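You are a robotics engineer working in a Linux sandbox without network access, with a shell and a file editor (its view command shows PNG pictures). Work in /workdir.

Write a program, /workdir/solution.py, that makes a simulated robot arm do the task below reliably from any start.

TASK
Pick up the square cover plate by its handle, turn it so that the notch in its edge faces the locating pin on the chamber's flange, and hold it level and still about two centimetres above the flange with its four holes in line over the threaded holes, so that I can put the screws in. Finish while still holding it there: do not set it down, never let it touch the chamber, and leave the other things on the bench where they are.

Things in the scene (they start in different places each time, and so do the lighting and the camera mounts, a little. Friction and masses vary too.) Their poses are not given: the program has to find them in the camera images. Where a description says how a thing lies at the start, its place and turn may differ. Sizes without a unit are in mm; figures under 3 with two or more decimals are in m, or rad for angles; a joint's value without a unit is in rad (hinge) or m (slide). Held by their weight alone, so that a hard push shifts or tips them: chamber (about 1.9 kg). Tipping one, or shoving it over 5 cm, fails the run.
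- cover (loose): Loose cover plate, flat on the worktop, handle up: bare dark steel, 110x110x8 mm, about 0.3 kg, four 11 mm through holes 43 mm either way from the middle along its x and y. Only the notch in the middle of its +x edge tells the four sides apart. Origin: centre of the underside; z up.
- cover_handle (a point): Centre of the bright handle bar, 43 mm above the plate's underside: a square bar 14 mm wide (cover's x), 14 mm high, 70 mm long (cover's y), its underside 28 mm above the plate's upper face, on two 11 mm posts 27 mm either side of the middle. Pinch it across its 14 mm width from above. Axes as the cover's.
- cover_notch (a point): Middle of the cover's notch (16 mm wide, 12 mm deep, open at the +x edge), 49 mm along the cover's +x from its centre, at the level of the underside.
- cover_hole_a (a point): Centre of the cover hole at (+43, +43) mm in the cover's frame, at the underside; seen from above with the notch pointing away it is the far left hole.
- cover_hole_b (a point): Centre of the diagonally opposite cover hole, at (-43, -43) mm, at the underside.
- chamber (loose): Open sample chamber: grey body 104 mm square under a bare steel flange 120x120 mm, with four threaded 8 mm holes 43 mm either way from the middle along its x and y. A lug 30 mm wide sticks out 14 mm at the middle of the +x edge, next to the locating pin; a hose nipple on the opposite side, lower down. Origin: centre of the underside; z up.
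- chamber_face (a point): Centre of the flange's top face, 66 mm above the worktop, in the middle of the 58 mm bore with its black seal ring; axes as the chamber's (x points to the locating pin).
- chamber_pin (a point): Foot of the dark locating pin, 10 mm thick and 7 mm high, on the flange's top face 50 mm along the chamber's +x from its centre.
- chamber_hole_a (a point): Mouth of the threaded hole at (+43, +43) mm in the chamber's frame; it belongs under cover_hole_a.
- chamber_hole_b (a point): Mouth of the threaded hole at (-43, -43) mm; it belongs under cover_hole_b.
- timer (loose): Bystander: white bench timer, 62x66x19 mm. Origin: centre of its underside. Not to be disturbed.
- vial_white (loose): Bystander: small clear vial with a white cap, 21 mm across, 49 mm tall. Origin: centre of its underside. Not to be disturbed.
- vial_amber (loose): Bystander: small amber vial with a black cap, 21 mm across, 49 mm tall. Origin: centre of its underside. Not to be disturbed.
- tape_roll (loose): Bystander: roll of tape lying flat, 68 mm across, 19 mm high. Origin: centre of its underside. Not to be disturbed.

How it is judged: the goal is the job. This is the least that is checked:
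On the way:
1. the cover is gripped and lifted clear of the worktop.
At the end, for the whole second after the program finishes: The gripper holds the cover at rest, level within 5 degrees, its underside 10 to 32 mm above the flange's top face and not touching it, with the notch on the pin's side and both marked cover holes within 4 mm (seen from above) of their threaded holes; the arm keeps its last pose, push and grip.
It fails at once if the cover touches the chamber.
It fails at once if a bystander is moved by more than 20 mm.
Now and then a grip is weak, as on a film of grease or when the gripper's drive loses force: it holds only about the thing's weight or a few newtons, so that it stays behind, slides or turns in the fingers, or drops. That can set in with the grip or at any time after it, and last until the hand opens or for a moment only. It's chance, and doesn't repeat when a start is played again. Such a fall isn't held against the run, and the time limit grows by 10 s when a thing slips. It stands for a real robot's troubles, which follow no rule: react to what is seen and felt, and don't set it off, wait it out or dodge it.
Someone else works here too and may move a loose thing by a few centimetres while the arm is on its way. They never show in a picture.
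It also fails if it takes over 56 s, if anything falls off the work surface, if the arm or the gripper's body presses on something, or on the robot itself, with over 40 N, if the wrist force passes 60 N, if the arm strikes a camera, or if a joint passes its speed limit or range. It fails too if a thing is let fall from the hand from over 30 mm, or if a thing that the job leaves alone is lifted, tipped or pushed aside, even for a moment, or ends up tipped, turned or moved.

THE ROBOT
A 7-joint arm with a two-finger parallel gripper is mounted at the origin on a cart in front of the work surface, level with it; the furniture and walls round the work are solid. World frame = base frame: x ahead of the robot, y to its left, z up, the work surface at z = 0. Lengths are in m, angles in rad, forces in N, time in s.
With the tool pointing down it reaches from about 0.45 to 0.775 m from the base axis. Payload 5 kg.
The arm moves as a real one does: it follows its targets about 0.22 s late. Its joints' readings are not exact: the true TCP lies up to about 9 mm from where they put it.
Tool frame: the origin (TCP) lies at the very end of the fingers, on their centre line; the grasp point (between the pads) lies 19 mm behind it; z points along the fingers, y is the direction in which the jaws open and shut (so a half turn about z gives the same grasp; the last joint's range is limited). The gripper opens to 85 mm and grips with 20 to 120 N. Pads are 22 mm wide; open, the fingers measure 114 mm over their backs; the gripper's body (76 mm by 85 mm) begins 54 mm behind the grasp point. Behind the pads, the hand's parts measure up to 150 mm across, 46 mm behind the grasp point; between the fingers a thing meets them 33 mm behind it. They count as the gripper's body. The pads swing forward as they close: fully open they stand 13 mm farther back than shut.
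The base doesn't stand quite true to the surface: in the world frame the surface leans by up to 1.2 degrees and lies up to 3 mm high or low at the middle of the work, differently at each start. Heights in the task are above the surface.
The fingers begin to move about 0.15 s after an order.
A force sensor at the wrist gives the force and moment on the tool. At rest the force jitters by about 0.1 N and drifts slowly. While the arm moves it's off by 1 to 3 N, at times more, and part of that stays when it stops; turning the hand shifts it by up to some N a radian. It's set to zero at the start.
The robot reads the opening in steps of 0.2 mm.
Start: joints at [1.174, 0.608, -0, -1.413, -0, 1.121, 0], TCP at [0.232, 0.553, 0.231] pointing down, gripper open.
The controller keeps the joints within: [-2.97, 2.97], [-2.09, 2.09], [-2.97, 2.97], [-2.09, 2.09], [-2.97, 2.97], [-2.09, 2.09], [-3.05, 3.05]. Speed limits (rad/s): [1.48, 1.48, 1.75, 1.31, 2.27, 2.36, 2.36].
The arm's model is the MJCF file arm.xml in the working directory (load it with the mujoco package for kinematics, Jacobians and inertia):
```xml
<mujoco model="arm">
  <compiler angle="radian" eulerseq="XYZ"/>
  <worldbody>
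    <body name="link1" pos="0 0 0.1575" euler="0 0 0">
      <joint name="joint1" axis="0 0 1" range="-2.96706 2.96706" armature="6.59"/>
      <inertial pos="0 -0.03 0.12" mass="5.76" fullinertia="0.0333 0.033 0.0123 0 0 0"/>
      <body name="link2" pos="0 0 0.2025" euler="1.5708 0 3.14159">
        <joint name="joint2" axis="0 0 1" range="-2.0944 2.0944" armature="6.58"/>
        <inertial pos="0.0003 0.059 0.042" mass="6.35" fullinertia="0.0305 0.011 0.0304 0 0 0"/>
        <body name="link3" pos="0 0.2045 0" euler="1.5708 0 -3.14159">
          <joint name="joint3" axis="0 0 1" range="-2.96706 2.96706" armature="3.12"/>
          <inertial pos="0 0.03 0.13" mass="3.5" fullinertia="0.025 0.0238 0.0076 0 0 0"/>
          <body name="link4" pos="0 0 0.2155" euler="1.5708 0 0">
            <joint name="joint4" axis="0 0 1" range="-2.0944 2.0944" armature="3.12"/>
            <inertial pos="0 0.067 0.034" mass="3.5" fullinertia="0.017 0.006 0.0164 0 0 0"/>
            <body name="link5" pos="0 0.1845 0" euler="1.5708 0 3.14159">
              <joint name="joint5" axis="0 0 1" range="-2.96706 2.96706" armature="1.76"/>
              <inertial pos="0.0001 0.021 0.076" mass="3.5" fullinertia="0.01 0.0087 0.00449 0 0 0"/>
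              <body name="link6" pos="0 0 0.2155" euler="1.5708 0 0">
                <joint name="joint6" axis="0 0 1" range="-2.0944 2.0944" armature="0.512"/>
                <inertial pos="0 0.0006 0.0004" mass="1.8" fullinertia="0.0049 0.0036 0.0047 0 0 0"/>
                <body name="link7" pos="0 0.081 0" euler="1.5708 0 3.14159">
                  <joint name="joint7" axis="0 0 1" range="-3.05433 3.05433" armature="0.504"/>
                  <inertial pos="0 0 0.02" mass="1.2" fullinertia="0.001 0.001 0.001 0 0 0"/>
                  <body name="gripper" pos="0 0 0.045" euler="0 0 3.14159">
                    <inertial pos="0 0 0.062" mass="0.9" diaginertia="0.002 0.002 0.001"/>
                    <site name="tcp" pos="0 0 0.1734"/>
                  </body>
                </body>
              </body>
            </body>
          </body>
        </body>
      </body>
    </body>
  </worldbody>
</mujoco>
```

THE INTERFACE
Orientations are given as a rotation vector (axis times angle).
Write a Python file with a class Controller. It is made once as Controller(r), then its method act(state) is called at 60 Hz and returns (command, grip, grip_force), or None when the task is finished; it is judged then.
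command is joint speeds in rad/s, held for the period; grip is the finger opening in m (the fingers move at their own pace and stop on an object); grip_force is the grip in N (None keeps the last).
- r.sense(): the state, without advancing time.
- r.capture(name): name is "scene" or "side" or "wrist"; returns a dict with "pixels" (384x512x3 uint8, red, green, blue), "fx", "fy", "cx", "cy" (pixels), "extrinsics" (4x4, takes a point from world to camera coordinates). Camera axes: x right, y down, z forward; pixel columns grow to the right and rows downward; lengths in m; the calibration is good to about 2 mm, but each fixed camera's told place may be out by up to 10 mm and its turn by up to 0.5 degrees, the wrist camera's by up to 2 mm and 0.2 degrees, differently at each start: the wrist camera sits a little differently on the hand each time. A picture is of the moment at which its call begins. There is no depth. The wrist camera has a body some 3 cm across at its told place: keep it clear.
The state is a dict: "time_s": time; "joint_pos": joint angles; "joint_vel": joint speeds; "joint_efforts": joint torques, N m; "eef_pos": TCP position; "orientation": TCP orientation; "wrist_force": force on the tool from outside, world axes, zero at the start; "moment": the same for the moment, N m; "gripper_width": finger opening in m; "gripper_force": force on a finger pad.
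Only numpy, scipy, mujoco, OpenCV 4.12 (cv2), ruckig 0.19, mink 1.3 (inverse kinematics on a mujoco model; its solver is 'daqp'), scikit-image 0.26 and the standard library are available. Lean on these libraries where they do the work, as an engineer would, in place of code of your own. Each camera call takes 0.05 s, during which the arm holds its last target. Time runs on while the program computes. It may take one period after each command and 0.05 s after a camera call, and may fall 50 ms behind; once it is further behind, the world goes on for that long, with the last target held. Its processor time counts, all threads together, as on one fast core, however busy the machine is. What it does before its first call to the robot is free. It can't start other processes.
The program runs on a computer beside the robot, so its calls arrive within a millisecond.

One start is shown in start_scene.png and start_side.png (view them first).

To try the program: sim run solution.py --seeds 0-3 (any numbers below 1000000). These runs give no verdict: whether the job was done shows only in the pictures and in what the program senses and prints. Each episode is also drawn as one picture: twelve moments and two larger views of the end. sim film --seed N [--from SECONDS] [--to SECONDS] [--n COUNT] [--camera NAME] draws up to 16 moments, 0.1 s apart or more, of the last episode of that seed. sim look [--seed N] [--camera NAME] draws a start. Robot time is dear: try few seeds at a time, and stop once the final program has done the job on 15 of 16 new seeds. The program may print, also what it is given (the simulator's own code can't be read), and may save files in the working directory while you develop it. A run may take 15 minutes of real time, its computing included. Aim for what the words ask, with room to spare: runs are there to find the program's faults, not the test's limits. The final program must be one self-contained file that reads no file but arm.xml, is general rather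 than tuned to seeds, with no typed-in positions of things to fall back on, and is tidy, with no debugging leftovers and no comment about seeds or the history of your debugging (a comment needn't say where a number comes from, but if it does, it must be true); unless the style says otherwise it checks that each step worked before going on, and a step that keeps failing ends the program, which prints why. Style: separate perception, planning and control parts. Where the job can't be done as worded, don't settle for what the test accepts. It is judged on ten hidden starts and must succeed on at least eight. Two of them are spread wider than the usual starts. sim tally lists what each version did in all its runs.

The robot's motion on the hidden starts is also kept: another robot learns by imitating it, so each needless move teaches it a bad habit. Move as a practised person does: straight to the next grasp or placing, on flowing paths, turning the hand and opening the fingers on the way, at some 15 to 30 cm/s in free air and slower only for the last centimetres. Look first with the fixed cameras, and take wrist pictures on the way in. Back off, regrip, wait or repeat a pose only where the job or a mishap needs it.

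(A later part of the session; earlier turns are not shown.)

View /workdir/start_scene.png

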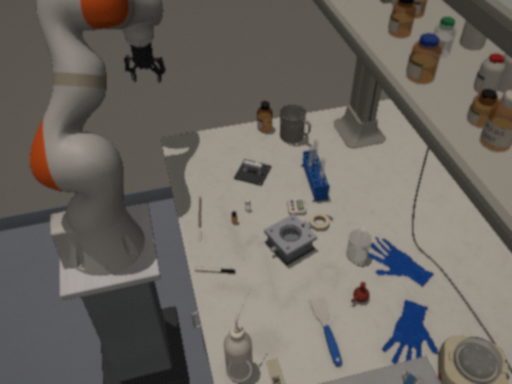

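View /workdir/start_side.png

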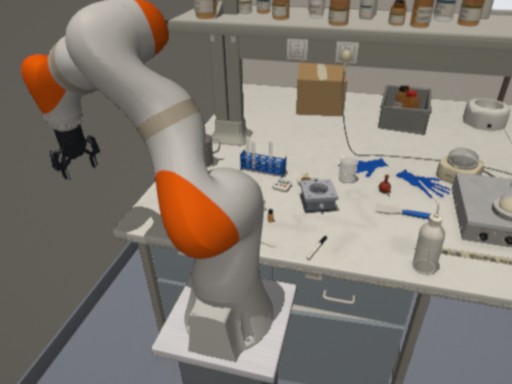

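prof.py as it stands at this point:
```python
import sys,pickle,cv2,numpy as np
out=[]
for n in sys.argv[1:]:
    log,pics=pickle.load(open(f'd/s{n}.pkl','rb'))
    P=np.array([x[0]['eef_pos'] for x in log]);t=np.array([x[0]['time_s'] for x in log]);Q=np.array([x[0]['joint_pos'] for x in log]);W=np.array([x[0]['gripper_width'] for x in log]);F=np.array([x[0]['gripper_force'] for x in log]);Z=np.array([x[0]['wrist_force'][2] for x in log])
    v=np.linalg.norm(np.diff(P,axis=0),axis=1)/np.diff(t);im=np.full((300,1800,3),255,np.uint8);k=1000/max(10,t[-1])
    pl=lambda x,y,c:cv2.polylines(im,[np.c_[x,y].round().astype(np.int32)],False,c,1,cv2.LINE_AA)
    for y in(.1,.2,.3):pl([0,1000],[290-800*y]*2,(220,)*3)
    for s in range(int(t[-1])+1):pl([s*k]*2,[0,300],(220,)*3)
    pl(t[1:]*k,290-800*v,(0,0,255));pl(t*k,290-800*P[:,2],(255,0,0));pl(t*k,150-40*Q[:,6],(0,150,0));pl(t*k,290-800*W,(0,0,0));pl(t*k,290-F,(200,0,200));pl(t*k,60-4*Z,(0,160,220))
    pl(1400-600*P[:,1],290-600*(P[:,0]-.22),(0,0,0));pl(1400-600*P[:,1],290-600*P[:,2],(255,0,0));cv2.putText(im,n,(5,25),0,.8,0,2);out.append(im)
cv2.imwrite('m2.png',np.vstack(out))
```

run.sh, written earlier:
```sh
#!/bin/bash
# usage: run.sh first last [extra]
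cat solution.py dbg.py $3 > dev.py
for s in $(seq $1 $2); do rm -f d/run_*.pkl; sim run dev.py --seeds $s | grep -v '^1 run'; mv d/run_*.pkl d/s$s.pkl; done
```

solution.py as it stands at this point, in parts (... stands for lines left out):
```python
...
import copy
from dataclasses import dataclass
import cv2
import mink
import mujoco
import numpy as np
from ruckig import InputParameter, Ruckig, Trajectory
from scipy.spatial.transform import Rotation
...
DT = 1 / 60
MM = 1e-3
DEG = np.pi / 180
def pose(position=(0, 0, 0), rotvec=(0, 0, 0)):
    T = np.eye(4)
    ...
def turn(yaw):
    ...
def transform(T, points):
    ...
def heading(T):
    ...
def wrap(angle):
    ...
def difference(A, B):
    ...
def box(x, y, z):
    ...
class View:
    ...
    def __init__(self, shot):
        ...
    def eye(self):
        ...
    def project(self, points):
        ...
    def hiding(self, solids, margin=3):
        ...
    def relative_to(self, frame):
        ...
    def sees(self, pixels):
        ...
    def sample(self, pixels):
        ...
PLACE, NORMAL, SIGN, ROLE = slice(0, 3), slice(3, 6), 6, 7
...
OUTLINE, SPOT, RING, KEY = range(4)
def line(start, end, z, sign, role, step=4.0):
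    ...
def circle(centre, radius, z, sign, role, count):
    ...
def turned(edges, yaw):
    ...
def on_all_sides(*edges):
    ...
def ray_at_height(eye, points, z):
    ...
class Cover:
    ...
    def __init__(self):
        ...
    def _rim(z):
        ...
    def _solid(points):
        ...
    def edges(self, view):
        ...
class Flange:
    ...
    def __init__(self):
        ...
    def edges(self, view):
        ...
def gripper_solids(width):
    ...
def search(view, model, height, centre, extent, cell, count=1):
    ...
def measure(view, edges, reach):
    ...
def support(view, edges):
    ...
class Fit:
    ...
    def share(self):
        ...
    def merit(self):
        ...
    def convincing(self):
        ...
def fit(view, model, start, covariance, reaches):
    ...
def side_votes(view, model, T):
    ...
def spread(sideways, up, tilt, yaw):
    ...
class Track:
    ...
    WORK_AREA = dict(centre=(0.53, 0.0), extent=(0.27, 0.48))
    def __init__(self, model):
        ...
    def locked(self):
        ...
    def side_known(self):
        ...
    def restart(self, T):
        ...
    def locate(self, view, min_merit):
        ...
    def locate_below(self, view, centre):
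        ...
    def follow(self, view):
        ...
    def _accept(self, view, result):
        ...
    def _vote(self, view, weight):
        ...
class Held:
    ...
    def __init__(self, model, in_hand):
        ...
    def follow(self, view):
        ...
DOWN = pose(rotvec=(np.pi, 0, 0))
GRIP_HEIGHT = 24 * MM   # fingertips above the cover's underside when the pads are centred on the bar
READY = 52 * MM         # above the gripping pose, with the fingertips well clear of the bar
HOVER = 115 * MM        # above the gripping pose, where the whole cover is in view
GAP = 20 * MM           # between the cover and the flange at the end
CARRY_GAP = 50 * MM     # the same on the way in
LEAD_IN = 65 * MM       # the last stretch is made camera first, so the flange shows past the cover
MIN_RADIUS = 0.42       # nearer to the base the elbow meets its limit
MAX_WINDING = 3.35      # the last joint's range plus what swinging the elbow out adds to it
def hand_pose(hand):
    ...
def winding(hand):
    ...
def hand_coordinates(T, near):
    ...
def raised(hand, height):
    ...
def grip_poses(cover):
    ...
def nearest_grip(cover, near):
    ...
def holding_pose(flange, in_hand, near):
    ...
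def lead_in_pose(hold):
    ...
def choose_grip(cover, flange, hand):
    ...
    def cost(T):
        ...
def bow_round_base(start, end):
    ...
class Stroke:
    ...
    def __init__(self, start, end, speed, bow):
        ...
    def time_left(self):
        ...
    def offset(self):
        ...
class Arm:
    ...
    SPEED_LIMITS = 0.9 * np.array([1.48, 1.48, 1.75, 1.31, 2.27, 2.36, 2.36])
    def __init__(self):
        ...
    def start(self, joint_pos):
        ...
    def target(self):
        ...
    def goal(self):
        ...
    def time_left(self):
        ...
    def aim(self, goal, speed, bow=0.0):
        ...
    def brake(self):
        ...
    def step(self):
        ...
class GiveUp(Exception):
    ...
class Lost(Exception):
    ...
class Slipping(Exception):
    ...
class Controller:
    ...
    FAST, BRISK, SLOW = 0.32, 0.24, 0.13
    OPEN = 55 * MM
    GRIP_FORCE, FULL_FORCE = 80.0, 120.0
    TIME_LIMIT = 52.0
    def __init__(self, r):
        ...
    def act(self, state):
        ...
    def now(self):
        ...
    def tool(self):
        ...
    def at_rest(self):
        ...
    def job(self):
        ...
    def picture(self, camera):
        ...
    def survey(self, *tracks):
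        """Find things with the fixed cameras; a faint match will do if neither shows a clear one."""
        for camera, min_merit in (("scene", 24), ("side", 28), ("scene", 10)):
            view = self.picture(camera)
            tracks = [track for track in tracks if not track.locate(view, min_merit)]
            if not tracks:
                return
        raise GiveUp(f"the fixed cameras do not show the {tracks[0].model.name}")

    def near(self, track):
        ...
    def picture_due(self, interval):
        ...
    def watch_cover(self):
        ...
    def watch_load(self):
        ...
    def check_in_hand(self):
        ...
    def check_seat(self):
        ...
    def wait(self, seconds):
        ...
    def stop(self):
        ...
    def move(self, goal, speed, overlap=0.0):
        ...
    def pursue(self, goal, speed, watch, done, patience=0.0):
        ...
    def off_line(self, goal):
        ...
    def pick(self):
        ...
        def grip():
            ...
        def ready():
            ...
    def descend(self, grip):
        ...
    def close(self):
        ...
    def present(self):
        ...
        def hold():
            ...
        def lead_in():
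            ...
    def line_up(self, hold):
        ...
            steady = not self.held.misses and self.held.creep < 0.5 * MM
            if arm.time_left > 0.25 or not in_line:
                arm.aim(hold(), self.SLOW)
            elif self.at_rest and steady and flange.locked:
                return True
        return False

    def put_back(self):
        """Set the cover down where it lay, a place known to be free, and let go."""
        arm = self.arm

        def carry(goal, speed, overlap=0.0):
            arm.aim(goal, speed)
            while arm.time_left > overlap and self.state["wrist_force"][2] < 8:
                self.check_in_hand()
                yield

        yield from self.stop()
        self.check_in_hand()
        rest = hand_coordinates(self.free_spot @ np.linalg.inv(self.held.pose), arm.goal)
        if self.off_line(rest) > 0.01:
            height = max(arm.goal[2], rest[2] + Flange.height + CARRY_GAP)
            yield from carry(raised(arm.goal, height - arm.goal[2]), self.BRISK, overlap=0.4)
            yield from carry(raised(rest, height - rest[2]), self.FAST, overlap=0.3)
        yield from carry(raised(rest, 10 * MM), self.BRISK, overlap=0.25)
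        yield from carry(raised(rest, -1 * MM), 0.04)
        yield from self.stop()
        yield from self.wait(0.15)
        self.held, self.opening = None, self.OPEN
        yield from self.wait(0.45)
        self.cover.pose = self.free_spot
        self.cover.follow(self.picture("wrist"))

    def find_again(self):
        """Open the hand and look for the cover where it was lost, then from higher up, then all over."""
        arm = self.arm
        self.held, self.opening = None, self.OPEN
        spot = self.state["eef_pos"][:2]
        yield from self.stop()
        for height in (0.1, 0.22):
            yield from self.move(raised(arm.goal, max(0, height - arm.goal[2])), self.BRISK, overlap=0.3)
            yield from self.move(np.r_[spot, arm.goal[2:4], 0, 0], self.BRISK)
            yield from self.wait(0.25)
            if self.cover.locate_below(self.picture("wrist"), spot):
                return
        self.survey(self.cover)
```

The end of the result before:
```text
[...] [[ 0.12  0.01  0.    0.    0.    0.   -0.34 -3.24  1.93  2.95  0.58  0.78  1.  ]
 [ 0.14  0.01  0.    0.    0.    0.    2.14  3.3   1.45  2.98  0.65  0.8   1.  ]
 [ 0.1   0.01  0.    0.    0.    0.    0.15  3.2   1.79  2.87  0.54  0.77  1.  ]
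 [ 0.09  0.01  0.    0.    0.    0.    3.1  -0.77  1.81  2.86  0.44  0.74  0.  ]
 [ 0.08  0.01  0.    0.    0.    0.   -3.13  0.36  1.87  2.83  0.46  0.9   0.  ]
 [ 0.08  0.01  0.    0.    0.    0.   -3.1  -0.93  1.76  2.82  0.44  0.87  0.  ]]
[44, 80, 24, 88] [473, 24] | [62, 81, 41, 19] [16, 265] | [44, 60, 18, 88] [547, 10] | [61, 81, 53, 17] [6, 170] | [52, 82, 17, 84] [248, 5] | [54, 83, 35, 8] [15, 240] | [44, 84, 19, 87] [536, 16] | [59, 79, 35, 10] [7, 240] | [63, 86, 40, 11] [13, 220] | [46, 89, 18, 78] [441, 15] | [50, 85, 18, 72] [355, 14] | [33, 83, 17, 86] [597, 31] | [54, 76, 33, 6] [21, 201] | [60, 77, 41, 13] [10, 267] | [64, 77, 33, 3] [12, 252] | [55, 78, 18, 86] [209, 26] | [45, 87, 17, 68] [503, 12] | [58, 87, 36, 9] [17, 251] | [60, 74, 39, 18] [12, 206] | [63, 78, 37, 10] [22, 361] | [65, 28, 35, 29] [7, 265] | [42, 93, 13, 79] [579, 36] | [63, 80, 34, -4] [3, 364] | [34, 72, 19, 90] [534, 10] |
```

```bash
cd /workdir; sed -i 's/("side", 28)/("side", 32)/' solution.py
cat > inj_force.py <<'E'
_D=Controller
class Controller(_D):
    t0=None;done=False
    def act(s,st):
        if s.held and s.t0 is None: s.t0=st['time_s']
        if s.t0 and 1.5<st['time_s']-s.t0<2.6: st=dict(st,gripper_force=5.)
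        return super().act(st)
    def picture(s,c):
        f=s.state['gripper_force'];v=super().picture(c);s.state=dict(s.state,gripper_force=f);return v
E
cat > inj_drop.py <<'E'
_D=Controller
class Controller(_D):
    t0=None
    def act(s,st):
        if s.held and s.t0 is None: s.t0=st['time_s']
        o=super().act(st)
        if o and s.t0 and 1.25<st['time_s']-s.t0<1.5: o=(o[0],.02,o[2])
        return o
E
cat > inj_shift.py <<'E'
_D=Controller
class Controller(_D):
    k=0
    def act(s,st):
        if s.k==0 and s.held: s.k=1; s.flange.pose=pose((.035,-.03,0))@s.flange.pose@turn(.2)
        if s.k==1 and s.held and np.linalg.norm(st['eef_pos'][:2]-s.flange.pose[:2,3])<.012:
            s.k=2; d=np.array([0,.03*np.sign(np.sin(s.arm.goal[3])),0]); s.flange.pose=pose(d)@s.flange.pose; s.arm.aim(s.arm.goal+np.r_[d,0,0,0],.2); s.picture_at=st['time_s']+.6;print('shift',st['time_s'])
        return super().act(st)
E
./run.sh 16 16 inj_force.py; ./run.sh 17 17 inj_shift.py;  ./run.sh 6 6 inj_drop.py; python prof.py 16 17 6; python show.py 6 4.8 11 | cut -c1-170
```

View /workdir/m2.png

View /workdir/m.png

```text
seed 16: stopped at 9.70 s: the force at the wrist passed 60 N (9.7 s)
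  peaks (forces smoothed over 0.04 s; joint_speed as a share of its limit): {'wrist_N': 63.52, 'joint_speed': 0.56}; upsets: ['cover was moved 20 mm at 2.3 s']
  printed:
    7.0 s: the gripper has lost its force on the cover; putting it back to grip it again.
seed 16 drawn, picture: /workdir/pics/film_48_16.png
seed 17: ran (12.47 s)
  peaks (forces smoothed over 0.04 s; joint_speed as a share of its limit): {'wrist_N': 12.51, 'joint_speed': 0.47}
  printed:
    shift 6.9167
    8.1 s: the flange is not where expected; backing off to look.
    END t=11.1 err [-0.27  0.44 19.84] yaw -0.08 tilt [-0.14  0.11] held [-0.35 -0.91 24.28] cpu [ 53.13  53.66  56.73 134.44] 0.0
seed 17 drawn, picture: /workdir/pics/film_49_17.png
seed 6: ran (14.33 s)
  peaks (forces smoothed over 0.04 s; joint_speed as a share of its limit): {'wrist_N': 10.98, 'joint_speed': 0.68}
  printed:
    5.9 s: the cover has slipped out of the fingers; looking for it.
    END t=13.0 err [-0.04  0.2  20.26] yaw -0.04 tilt [1.27 0.51] held [-0.2   0.09 24.29] cpu [ 48.99  71.65 113.55 221.73] 0.0
seed 6 drawn, picture: /workdir/pics/film_50_6.png
5.07 [521.8 277.8 111.1] held [  0.    0.2  24.2 -90.1  -0.2  -0. ] 0 fl [ 518.  -232.3   66.1   -7.2   -0.    -0.2] False 0 [ 4.3 -1.7 -2.9 -2.2] 16 F65
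5.37 [522.8 228.  136.8] held [  0.    0.2  24.3 -90.1  -0.3  -0. ] 0 fl [ 518.  -232.3   66.1   -7.2   -0.    -0.2] False 0 [ 4.3 -1.7 -2.9 -2.2] 19 F65
5.60 [523.6 169.8 139.7] held [ -0.    0.1  24.2 -90.1  -0.3  -0. ] 0 fl [ 518.  -232.3   66.1   -7.2   -0.    -0.2] False 0 [ 4.3 -1.7 -2.9 -2.2] 20 F2
5.80 [524.2 119.7 140.1] held [ -0.    0.1  24.2 -90.1  -0.3  -0. ] 1 fl [ 518.  -232.3   66.1   -7.2   -0.    -0.2] False 0 [ 4.3 -1.7 -2.9 -2.2] 45 F0
7.28 [524.6  89.1 140.2] cover [529.2 132.5   7.6 -24.7   0.3  -0.1] True 0 [ 23.3 -10.5  13.7  -8.3] 114
7.48 [524.6  90.1 140.2] cover [529.2 132.5   7.6 -24.7   0.2  -0.1] True 0 [ 47.9 -20.6  27.4 -16.3] 24
7.68 [524.9  93.3 140.7] cover [529.2 132.6   7.6 -24.7   0.2  -0.1] True 0 [ 47.9 -20.6  27.4 -16.3] 15
7.88 [526.5 106.1 141.8] cover [529.2 132.6   7.8 -24.8   0.1  -0.1] True 0 [ 47.9 -20.6  27.4 -16.3] 21
8.08 [528.4 122.3 135.4] cover [529.2 132.6   7.9 -24.8   0.   -0.2] True 0 [ 47.9 -20.6  27.4 -16.3] 16
8.28 [529.2 130.4 116.4] cover [529.1 132.8   8.1 -24.8   0.   -0.2] True 0 [ 47.9 -20.6  27.4 -16.3] 23
8.48 [529.4 132.2  95.4] cover [529.1 133.    8.3 -24.8   0.   -0.2] True 0 [ 47.9 -20.6  27.4 -16.3] 21
8.68 [529.4 132.6  77.3] cover [528.9 133.    8.3 -24.8   0.   -0.2] True 0 [ 47.9 -20.6  27.4 -16.3] 23
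8.88 [529.2 132.9  58.7] cover [528.8 133.2   8.4 -24.7   0.   -0.2] True 0 [ 47.9 -20.6  27.4 -16.3] 24
9.08 [529.1 132.9  41.8] cover [528.7 133.3   8.4 -24.7   0.   -0.2] True 0 [ 47.9 -20.6  27.4 -16.3] 23
9.65 [529.1 132.9  32.6] held [ -0.1   0.1  24.1 -90.1  -0.    0. ] 0 fl [ 518.  -232.3   66.1   -7.2   -0.    -0.2] False 0 [ 4.3 -1.7 -2.9 -2.2] 27 F79
9.95 [529.  132.9  33.8] held [ -0.1   0.2  24.1 -90.1  -0.    0.1] 0 fl [ 518.  -232.3   66.1   -7.2   -0.    -0.2] False 0 [ 4.3 -1.7 -2.9 -2.2] 23 F78
10.25 [529.  132.8  59.5] held [ -0.1   0.2  24.1 -90.1  -0.1   0. ] 0 fl [ 518.  -232.3   66.1   -7.2   -0.    -0.2] False 0 [ 4.3 -1.7 -2.9 -2.2] 24 F78
10.55 [529.3 122.8 110.3] held [ -0.1   0.2  24.2 -90.1  -0.2   0. ] 0 fl [ 518.  -232.3   66.1   -7.2   -0.    -0.2] False 0 [ 4.3 -1.7 -2.9 -2.2] 24 F78
10.85 [529.2  73.3 136.7] held [ -0.1   0.2  24.2 -90.2  -0.2   0.1] 0 fl [ 518.  -232.3   66.1   -7.2   -0.    -0.2] False 0 [ 4.3 -1.7 -2.9 -2.2] 17 F78
mv: cannot stat 'd/run_*.pkl': No such file or directory
Traceback (most recent call last):
  File "/workdir/prof.py", line 4, in <module>
    log,pics=pickle.load(open(f'd/s{n}.pkl','rb'))
                         ~~~~^^^^^^^^^^^^^^^^^^^^
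FileNotFoundError: [Errno 2] No such file or directory: 'd/s16.pkl'
```

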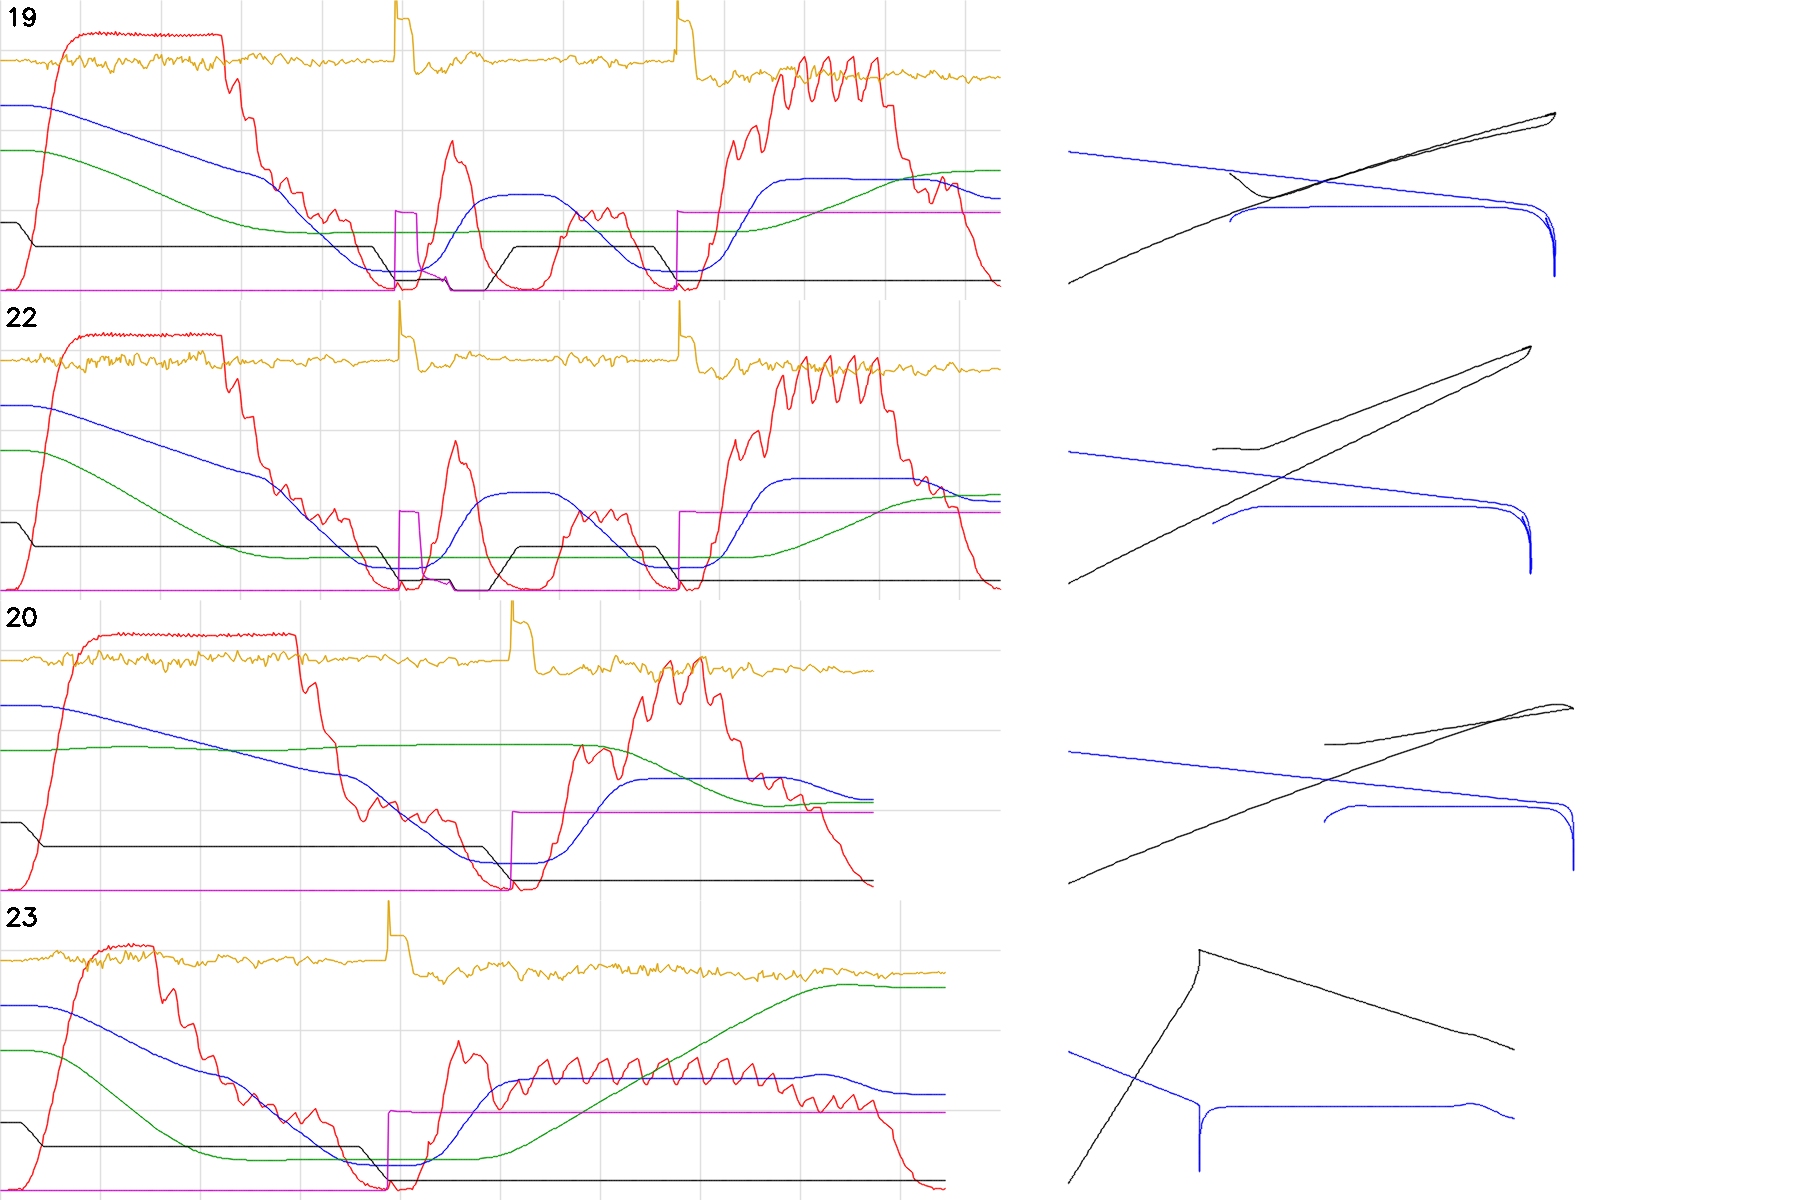

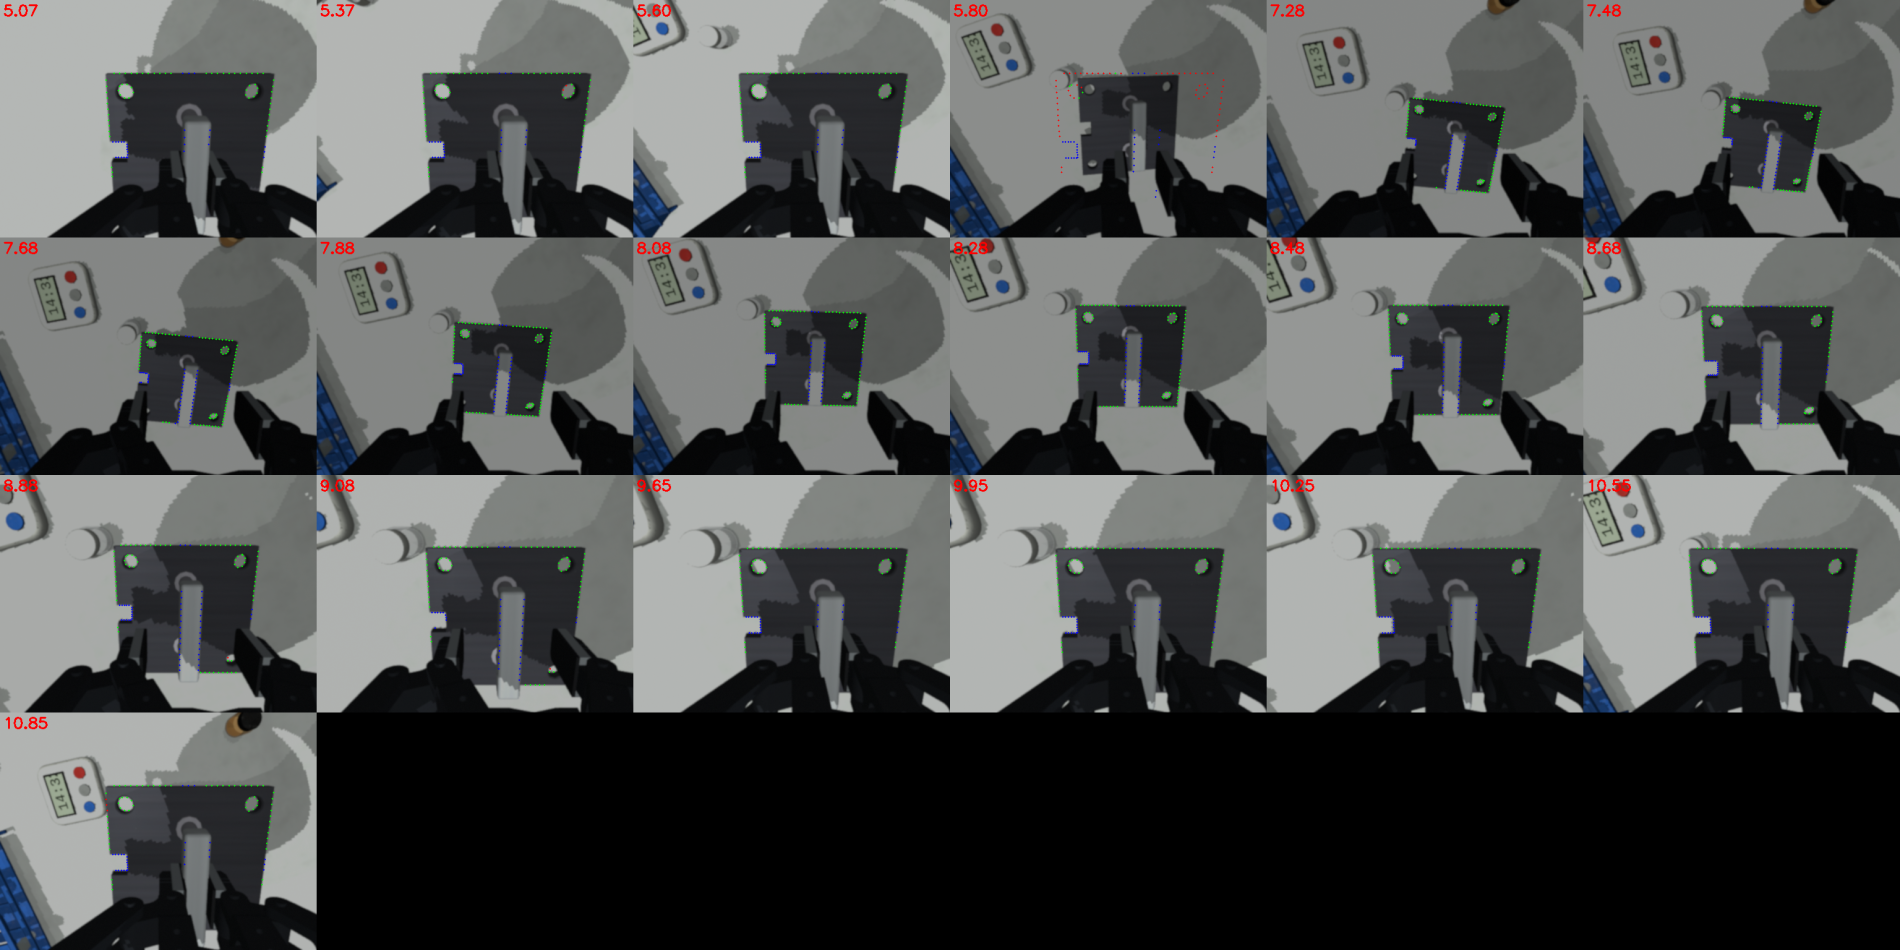

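```bash
cd /workdir; sim film --seed 16 --from 8.6 --to 9.7 --n 8 --camera scene
```

```text
picture: /workdir/pics/part_0_16.png
```

View /workdir/pics/part_0_16.png

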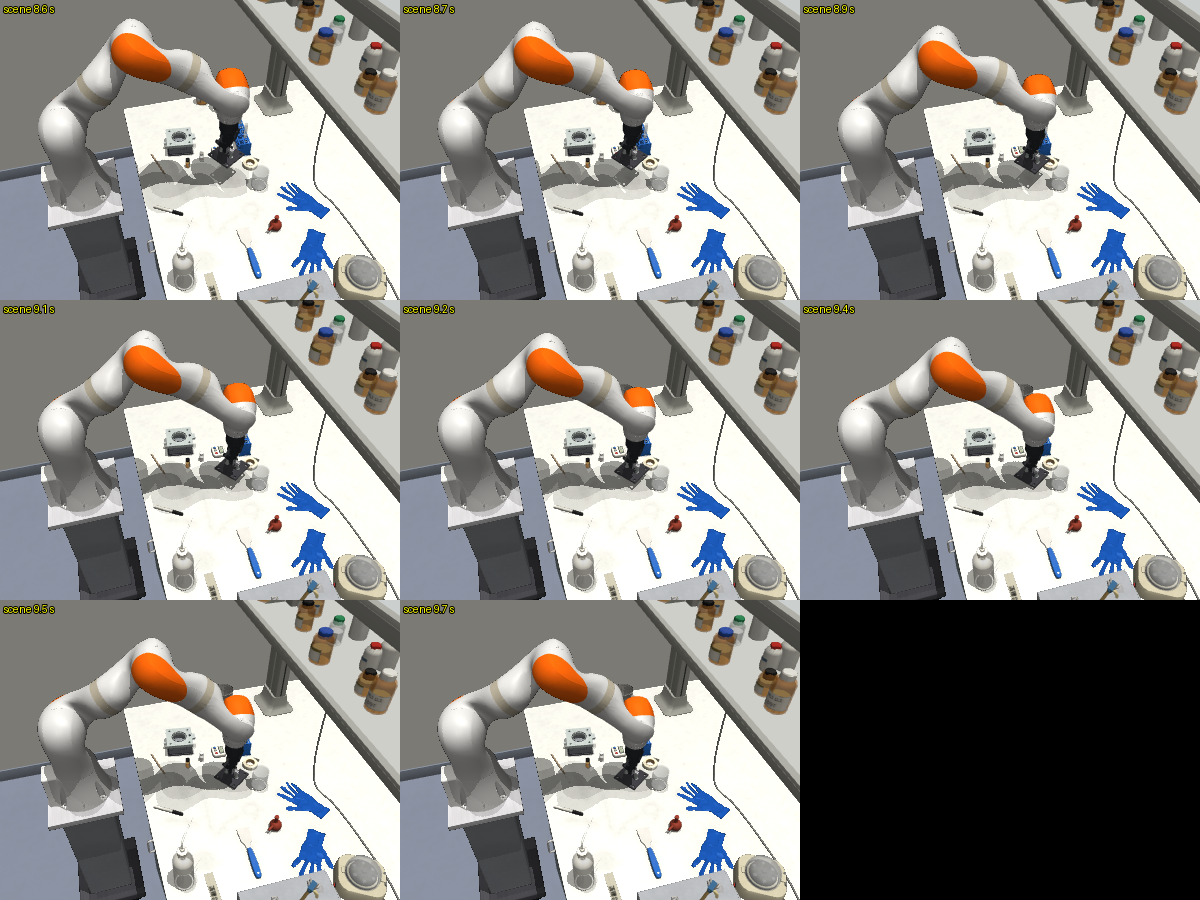

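```bash
cd /workdir; python - <<'E'
s=open('solution.py').read()
i=s.index("    def put_back(self):");j=s.index("    def find_again(self):")
s=s[:i]+'''    def put_back(self):
        """Lower the cover where it lay, a place known to be free, and let go just above the bench."""
        arm = self.arm

        def watch():
            self.check_in_hand()
            if not self.picture_due(0.2):
                return False
            view = self.picture("wrist")
            self.held.follow(view.relative_to(self.tool))
            return True

        def release():
            # The stiff arm must not press the cover down, so leave more room if its pose is unsure.
            room = 22 * MM if self.held.misses else 3 * MM
            return raised(hand_coordinates(self.free_spot @ np.linalg.inv(self.held.pose), arm.goal), room)

        yield from self.stop()
        self.check_in_hand()
        if self.off_line(release()) > 0.01:
            over = raised(release(), Flange.height + CARRY_GAP)
            above = raised(arm.goal, max(0, over[2] - arm.goal[2]))
            yield from self.pursue(lambda: above, self.BRISK, watch, lambda: arm.time_left < 0.3)
            yield from self.pursue(lambda: over, self.FAST, watch, lambda: arm.time_left < 0.3)
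        yield from self.pursue(release, self.SLOW, watch, lambda: not arm.strokes)
        yield from self.wait(0.1)
        self.held, self.opening = None, self.OPEN
        yield from self.wait(0.45)
        self.cover.pose = self.free_spot
        self.cover.follow(self.picture("wrist"))

'''+s[j:]
open('solution.py','w').write(s)
E
cat > inj_drop2.py <<'E'
_D=Controller
class Controller(_D):
    t0=None
    def act(s,st):
        if s.held and s.t0 is None and np.linalg.norm(st['eef_pos'][:2]-s.cover.pose[:2,3])>.21: s.t0=st['time_s']
        o=super().act(st)
        if o and s.t0 and st['time_s']-s.t0<.2: o=(o[0],.02,o[2])
        return o
E
./run.sh 16 16 inj_force.py; ./run.sh 21 21 inj_drop2.py;  python prof.py 16 17 6 21; python show.py 21 5.5 12 | cut -c1-170
```

View /workdir/m2.png

View /workdir/m.png

```text
seed 16: ran (20.2 s)
  peaks (forces smoothed over 0.04 s; joint_speed as a share of its limit): {'wrist_N': 9.74, 'joint_speed': 0.54}; upsets: ['cover was moved 20 mm at 2.3 s']
  printed:
    7.0 s: the gripper has lost its force on the cover; putting it back to grip it again.
    12.8 s: the cover has slipped out of the fingers; looking for it.
    END t=18.9 err [ 0.06 -0.67 19.53] yaw 0.11 tilt [0.25 0.81] held [ 0.5  -0.77 24.13] cpu [ 62.41  62.98 116.17 231.43] 0.0
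seed 16 drawn, picture: /workdir/pics/film_51_16.png
seed 21: ran (14.97 s)
  peaks (forces smoothed over 0.04 s; joint_speed as a share of its limit): {'wrist_N': 8.17, 'joint_speed': 0.82}
  printed:
    6.4 s: the cover has slid too far in the fingers; putting it back to grip it again.
    6.7 s: the cover has slipped out of the fingers; looking for it.
    END t=13.6 err [-0.14  0.91 19.96] yaw 0.05 tilt [1.1  0.58] held [-0.08 -0.47 24.35] cpu [ 57.88  58.28 115.89 129.43] 0.0
seed 21 drawn, picture: /workdir/pics/film_52_21.png
5.60 [603.8 166.3 140.1] held [ -0.   -0.4  24.4 -90.   -0.1  -0.2] 0 fl [ 612.6 -272.5   66.1  -23.6   -0.1   -0.2] False 0 [ 4.5 -1.9 -1.3 -2. ] 19 F78
5.90 [608.2 117.6 140.2] held [ -0.   -0.4  24.4 -90.   -0.2  -0.2] 0 fl [ 612.6 -272.5   66.1  -23.6   -0.1   -0.2] False 0 [ 4.5 -1.9 -1.3 -2. ] 25 F78
6.20 [612.7  68.8 140.2] held [  0.   -0.4  24.3 -90.   -0.2  -0.2] 0 fl [ 612.6 -272.5   66.1  -23.6   -0.1   -0.2] False 0 [ 4.5 -1.9 -1.3 -2. ] 16 F78
6.40 [615.7  36.5 140.3] held [  0.4   2.9  39.8 -90.2   1.1  -6.5] 0 fl [ 612.6 -272.5   66.1  -23.6   -0.1   -0.2] False 0 [ 4.5 -1.9 -1.3 -2. ] 58 F0
7.43 [619.6  -7.8 140.3] cover [646.9  45.8  14.4 112.6   9.8   4.9] True 0 [ 27.6 -11.8  10.  -14.9] 116
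7.63 [619.6  -7.2 140.4] cover [647.   45.8  14.5 112.7   9.8   4.9] True 0 [ 55.7 -22.9  21.3 -28.9] 29
7.83 [620.8  -5.2 140.8] cover [646.9  45.8  14.5 112.7   9.8   4.9] True 0 [ 55.7 -22.9  21.3 -28.9] 15
8.03 [626.6   4.9 143. ] cover [646.9  45.8  14.6 112.7   9.8   4.9] True 0 [ 55.7 -22.9  21.3 -28.9] 24
8.23 [636.8  22.1 146.5] cover [647.   45.7  14.7 112.7   9.8   5. ] True 0 [ 55.7 -22.9  21.3 -28.9] 18
8.43 [646.   38.1 142.6] cover [646.9  45.7  15.  112.7   9.9   5. ] True 0 [ 55.7 -22.9  21.3 -28.9] 16
8.63 [650.2  45.8 125.2] cover [646.9  45.9  15.2 112.6   9.9   5. ] True 0 [ 55.7 -22.9  21.3 -28.9] 22
8.83 [650.9  47.5 104. ] cover [646.8  46.2  15.2 112.7   9.9   5.1] True 0 [ 55.7 -22.9  21.3 -28.9] 30
9.03 [651.1  47.8  85.9] cover [646.7  46.3  15.3 112.7   9.9   5. ] True 0 [ 55.7 -22.9  21.3 -28.9] 24
9.23 [651.1  48.2  67.4] cover [646.7  46.5  15.3 112.7   9.9   5.1] True 0 [ 55.7 -22.9  21.3 -28.9] 23
9.43 [651.   48.3  49.8] cover [646.5  46.7  15.4 112.7   9.9   5. ] True 0 [ 55.7 -22.9  21.3 -28.9] 17
10.02 [650.9  48.7  39.1] held [ -0.1  -0.4  24.2 -90.1  -0.1   0.1] 0 fl [ 612.6 -272.5   66.1  -23.6   -0.1   -0.2] False 0 [ 4.5 -1.9 -1.3 -2. ] 20 F78
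10.32 [650.7  48.7  40.3] held [ -0.1  -0.4  24.3 -90.1  -0.2   0.2] 0 fl [ 612.6 -272.5   66.1  -23.6   -0.1   -0.2] False 0 [ 4.5 -1.9 -1.3 -2. ] 23 F78
10.62 [650.8  48.6  65.8] held [ -0.2  -0.5  24.2 -90.1  -0.2   0.1] 0 fl [ 612.6 -272.5   66.1  -23.6   -0.1   -0.2] False 0 [ 4.5 -1.9 -1.3 -2. ] 23 F78
10.92 [650.8  43.1 114.4] held [ -0.2  -0.5  24.3 -90.   -0.2   0.1] 0 fl [ 612.6 -272.5   66.1  -23.6   -0.1   -0.2] False 0 [ 4.5 -1.9 -1.3 -2. ] 19 F78
11.22 [649.6  15.4 137.5] held [ -0.1  -0.5  24.2 -90.   -0.2   0.1] 0 fl [ 612.6 -272.5   66.1  -23.6   -0.1   -0.2] False 0 [ 4.5 -1.9 -1.3 -2. ] 23 F78
11.52 [647.2 -33.9 139.9] held [ -0.2  -0.4  24.2 -90.   -0.1   0. ] 0 fl [ 612.6 -272.5   66.1  -23.6   -0.1   -0.2] False 0 [ 4.5 -1.9 -1.3 -2. ] 20 F78
11.82 [644.4 -88.4 140.1] held [ -0.1  -0.4  24.2 -90.   -0.1  -0. ] 0 fl [ 612.6 -272.5   66.1  -23.6   -0.1   -0.2] False 1 [ 4.5 -1.9 -1.3 -2. ] 40 F78
```

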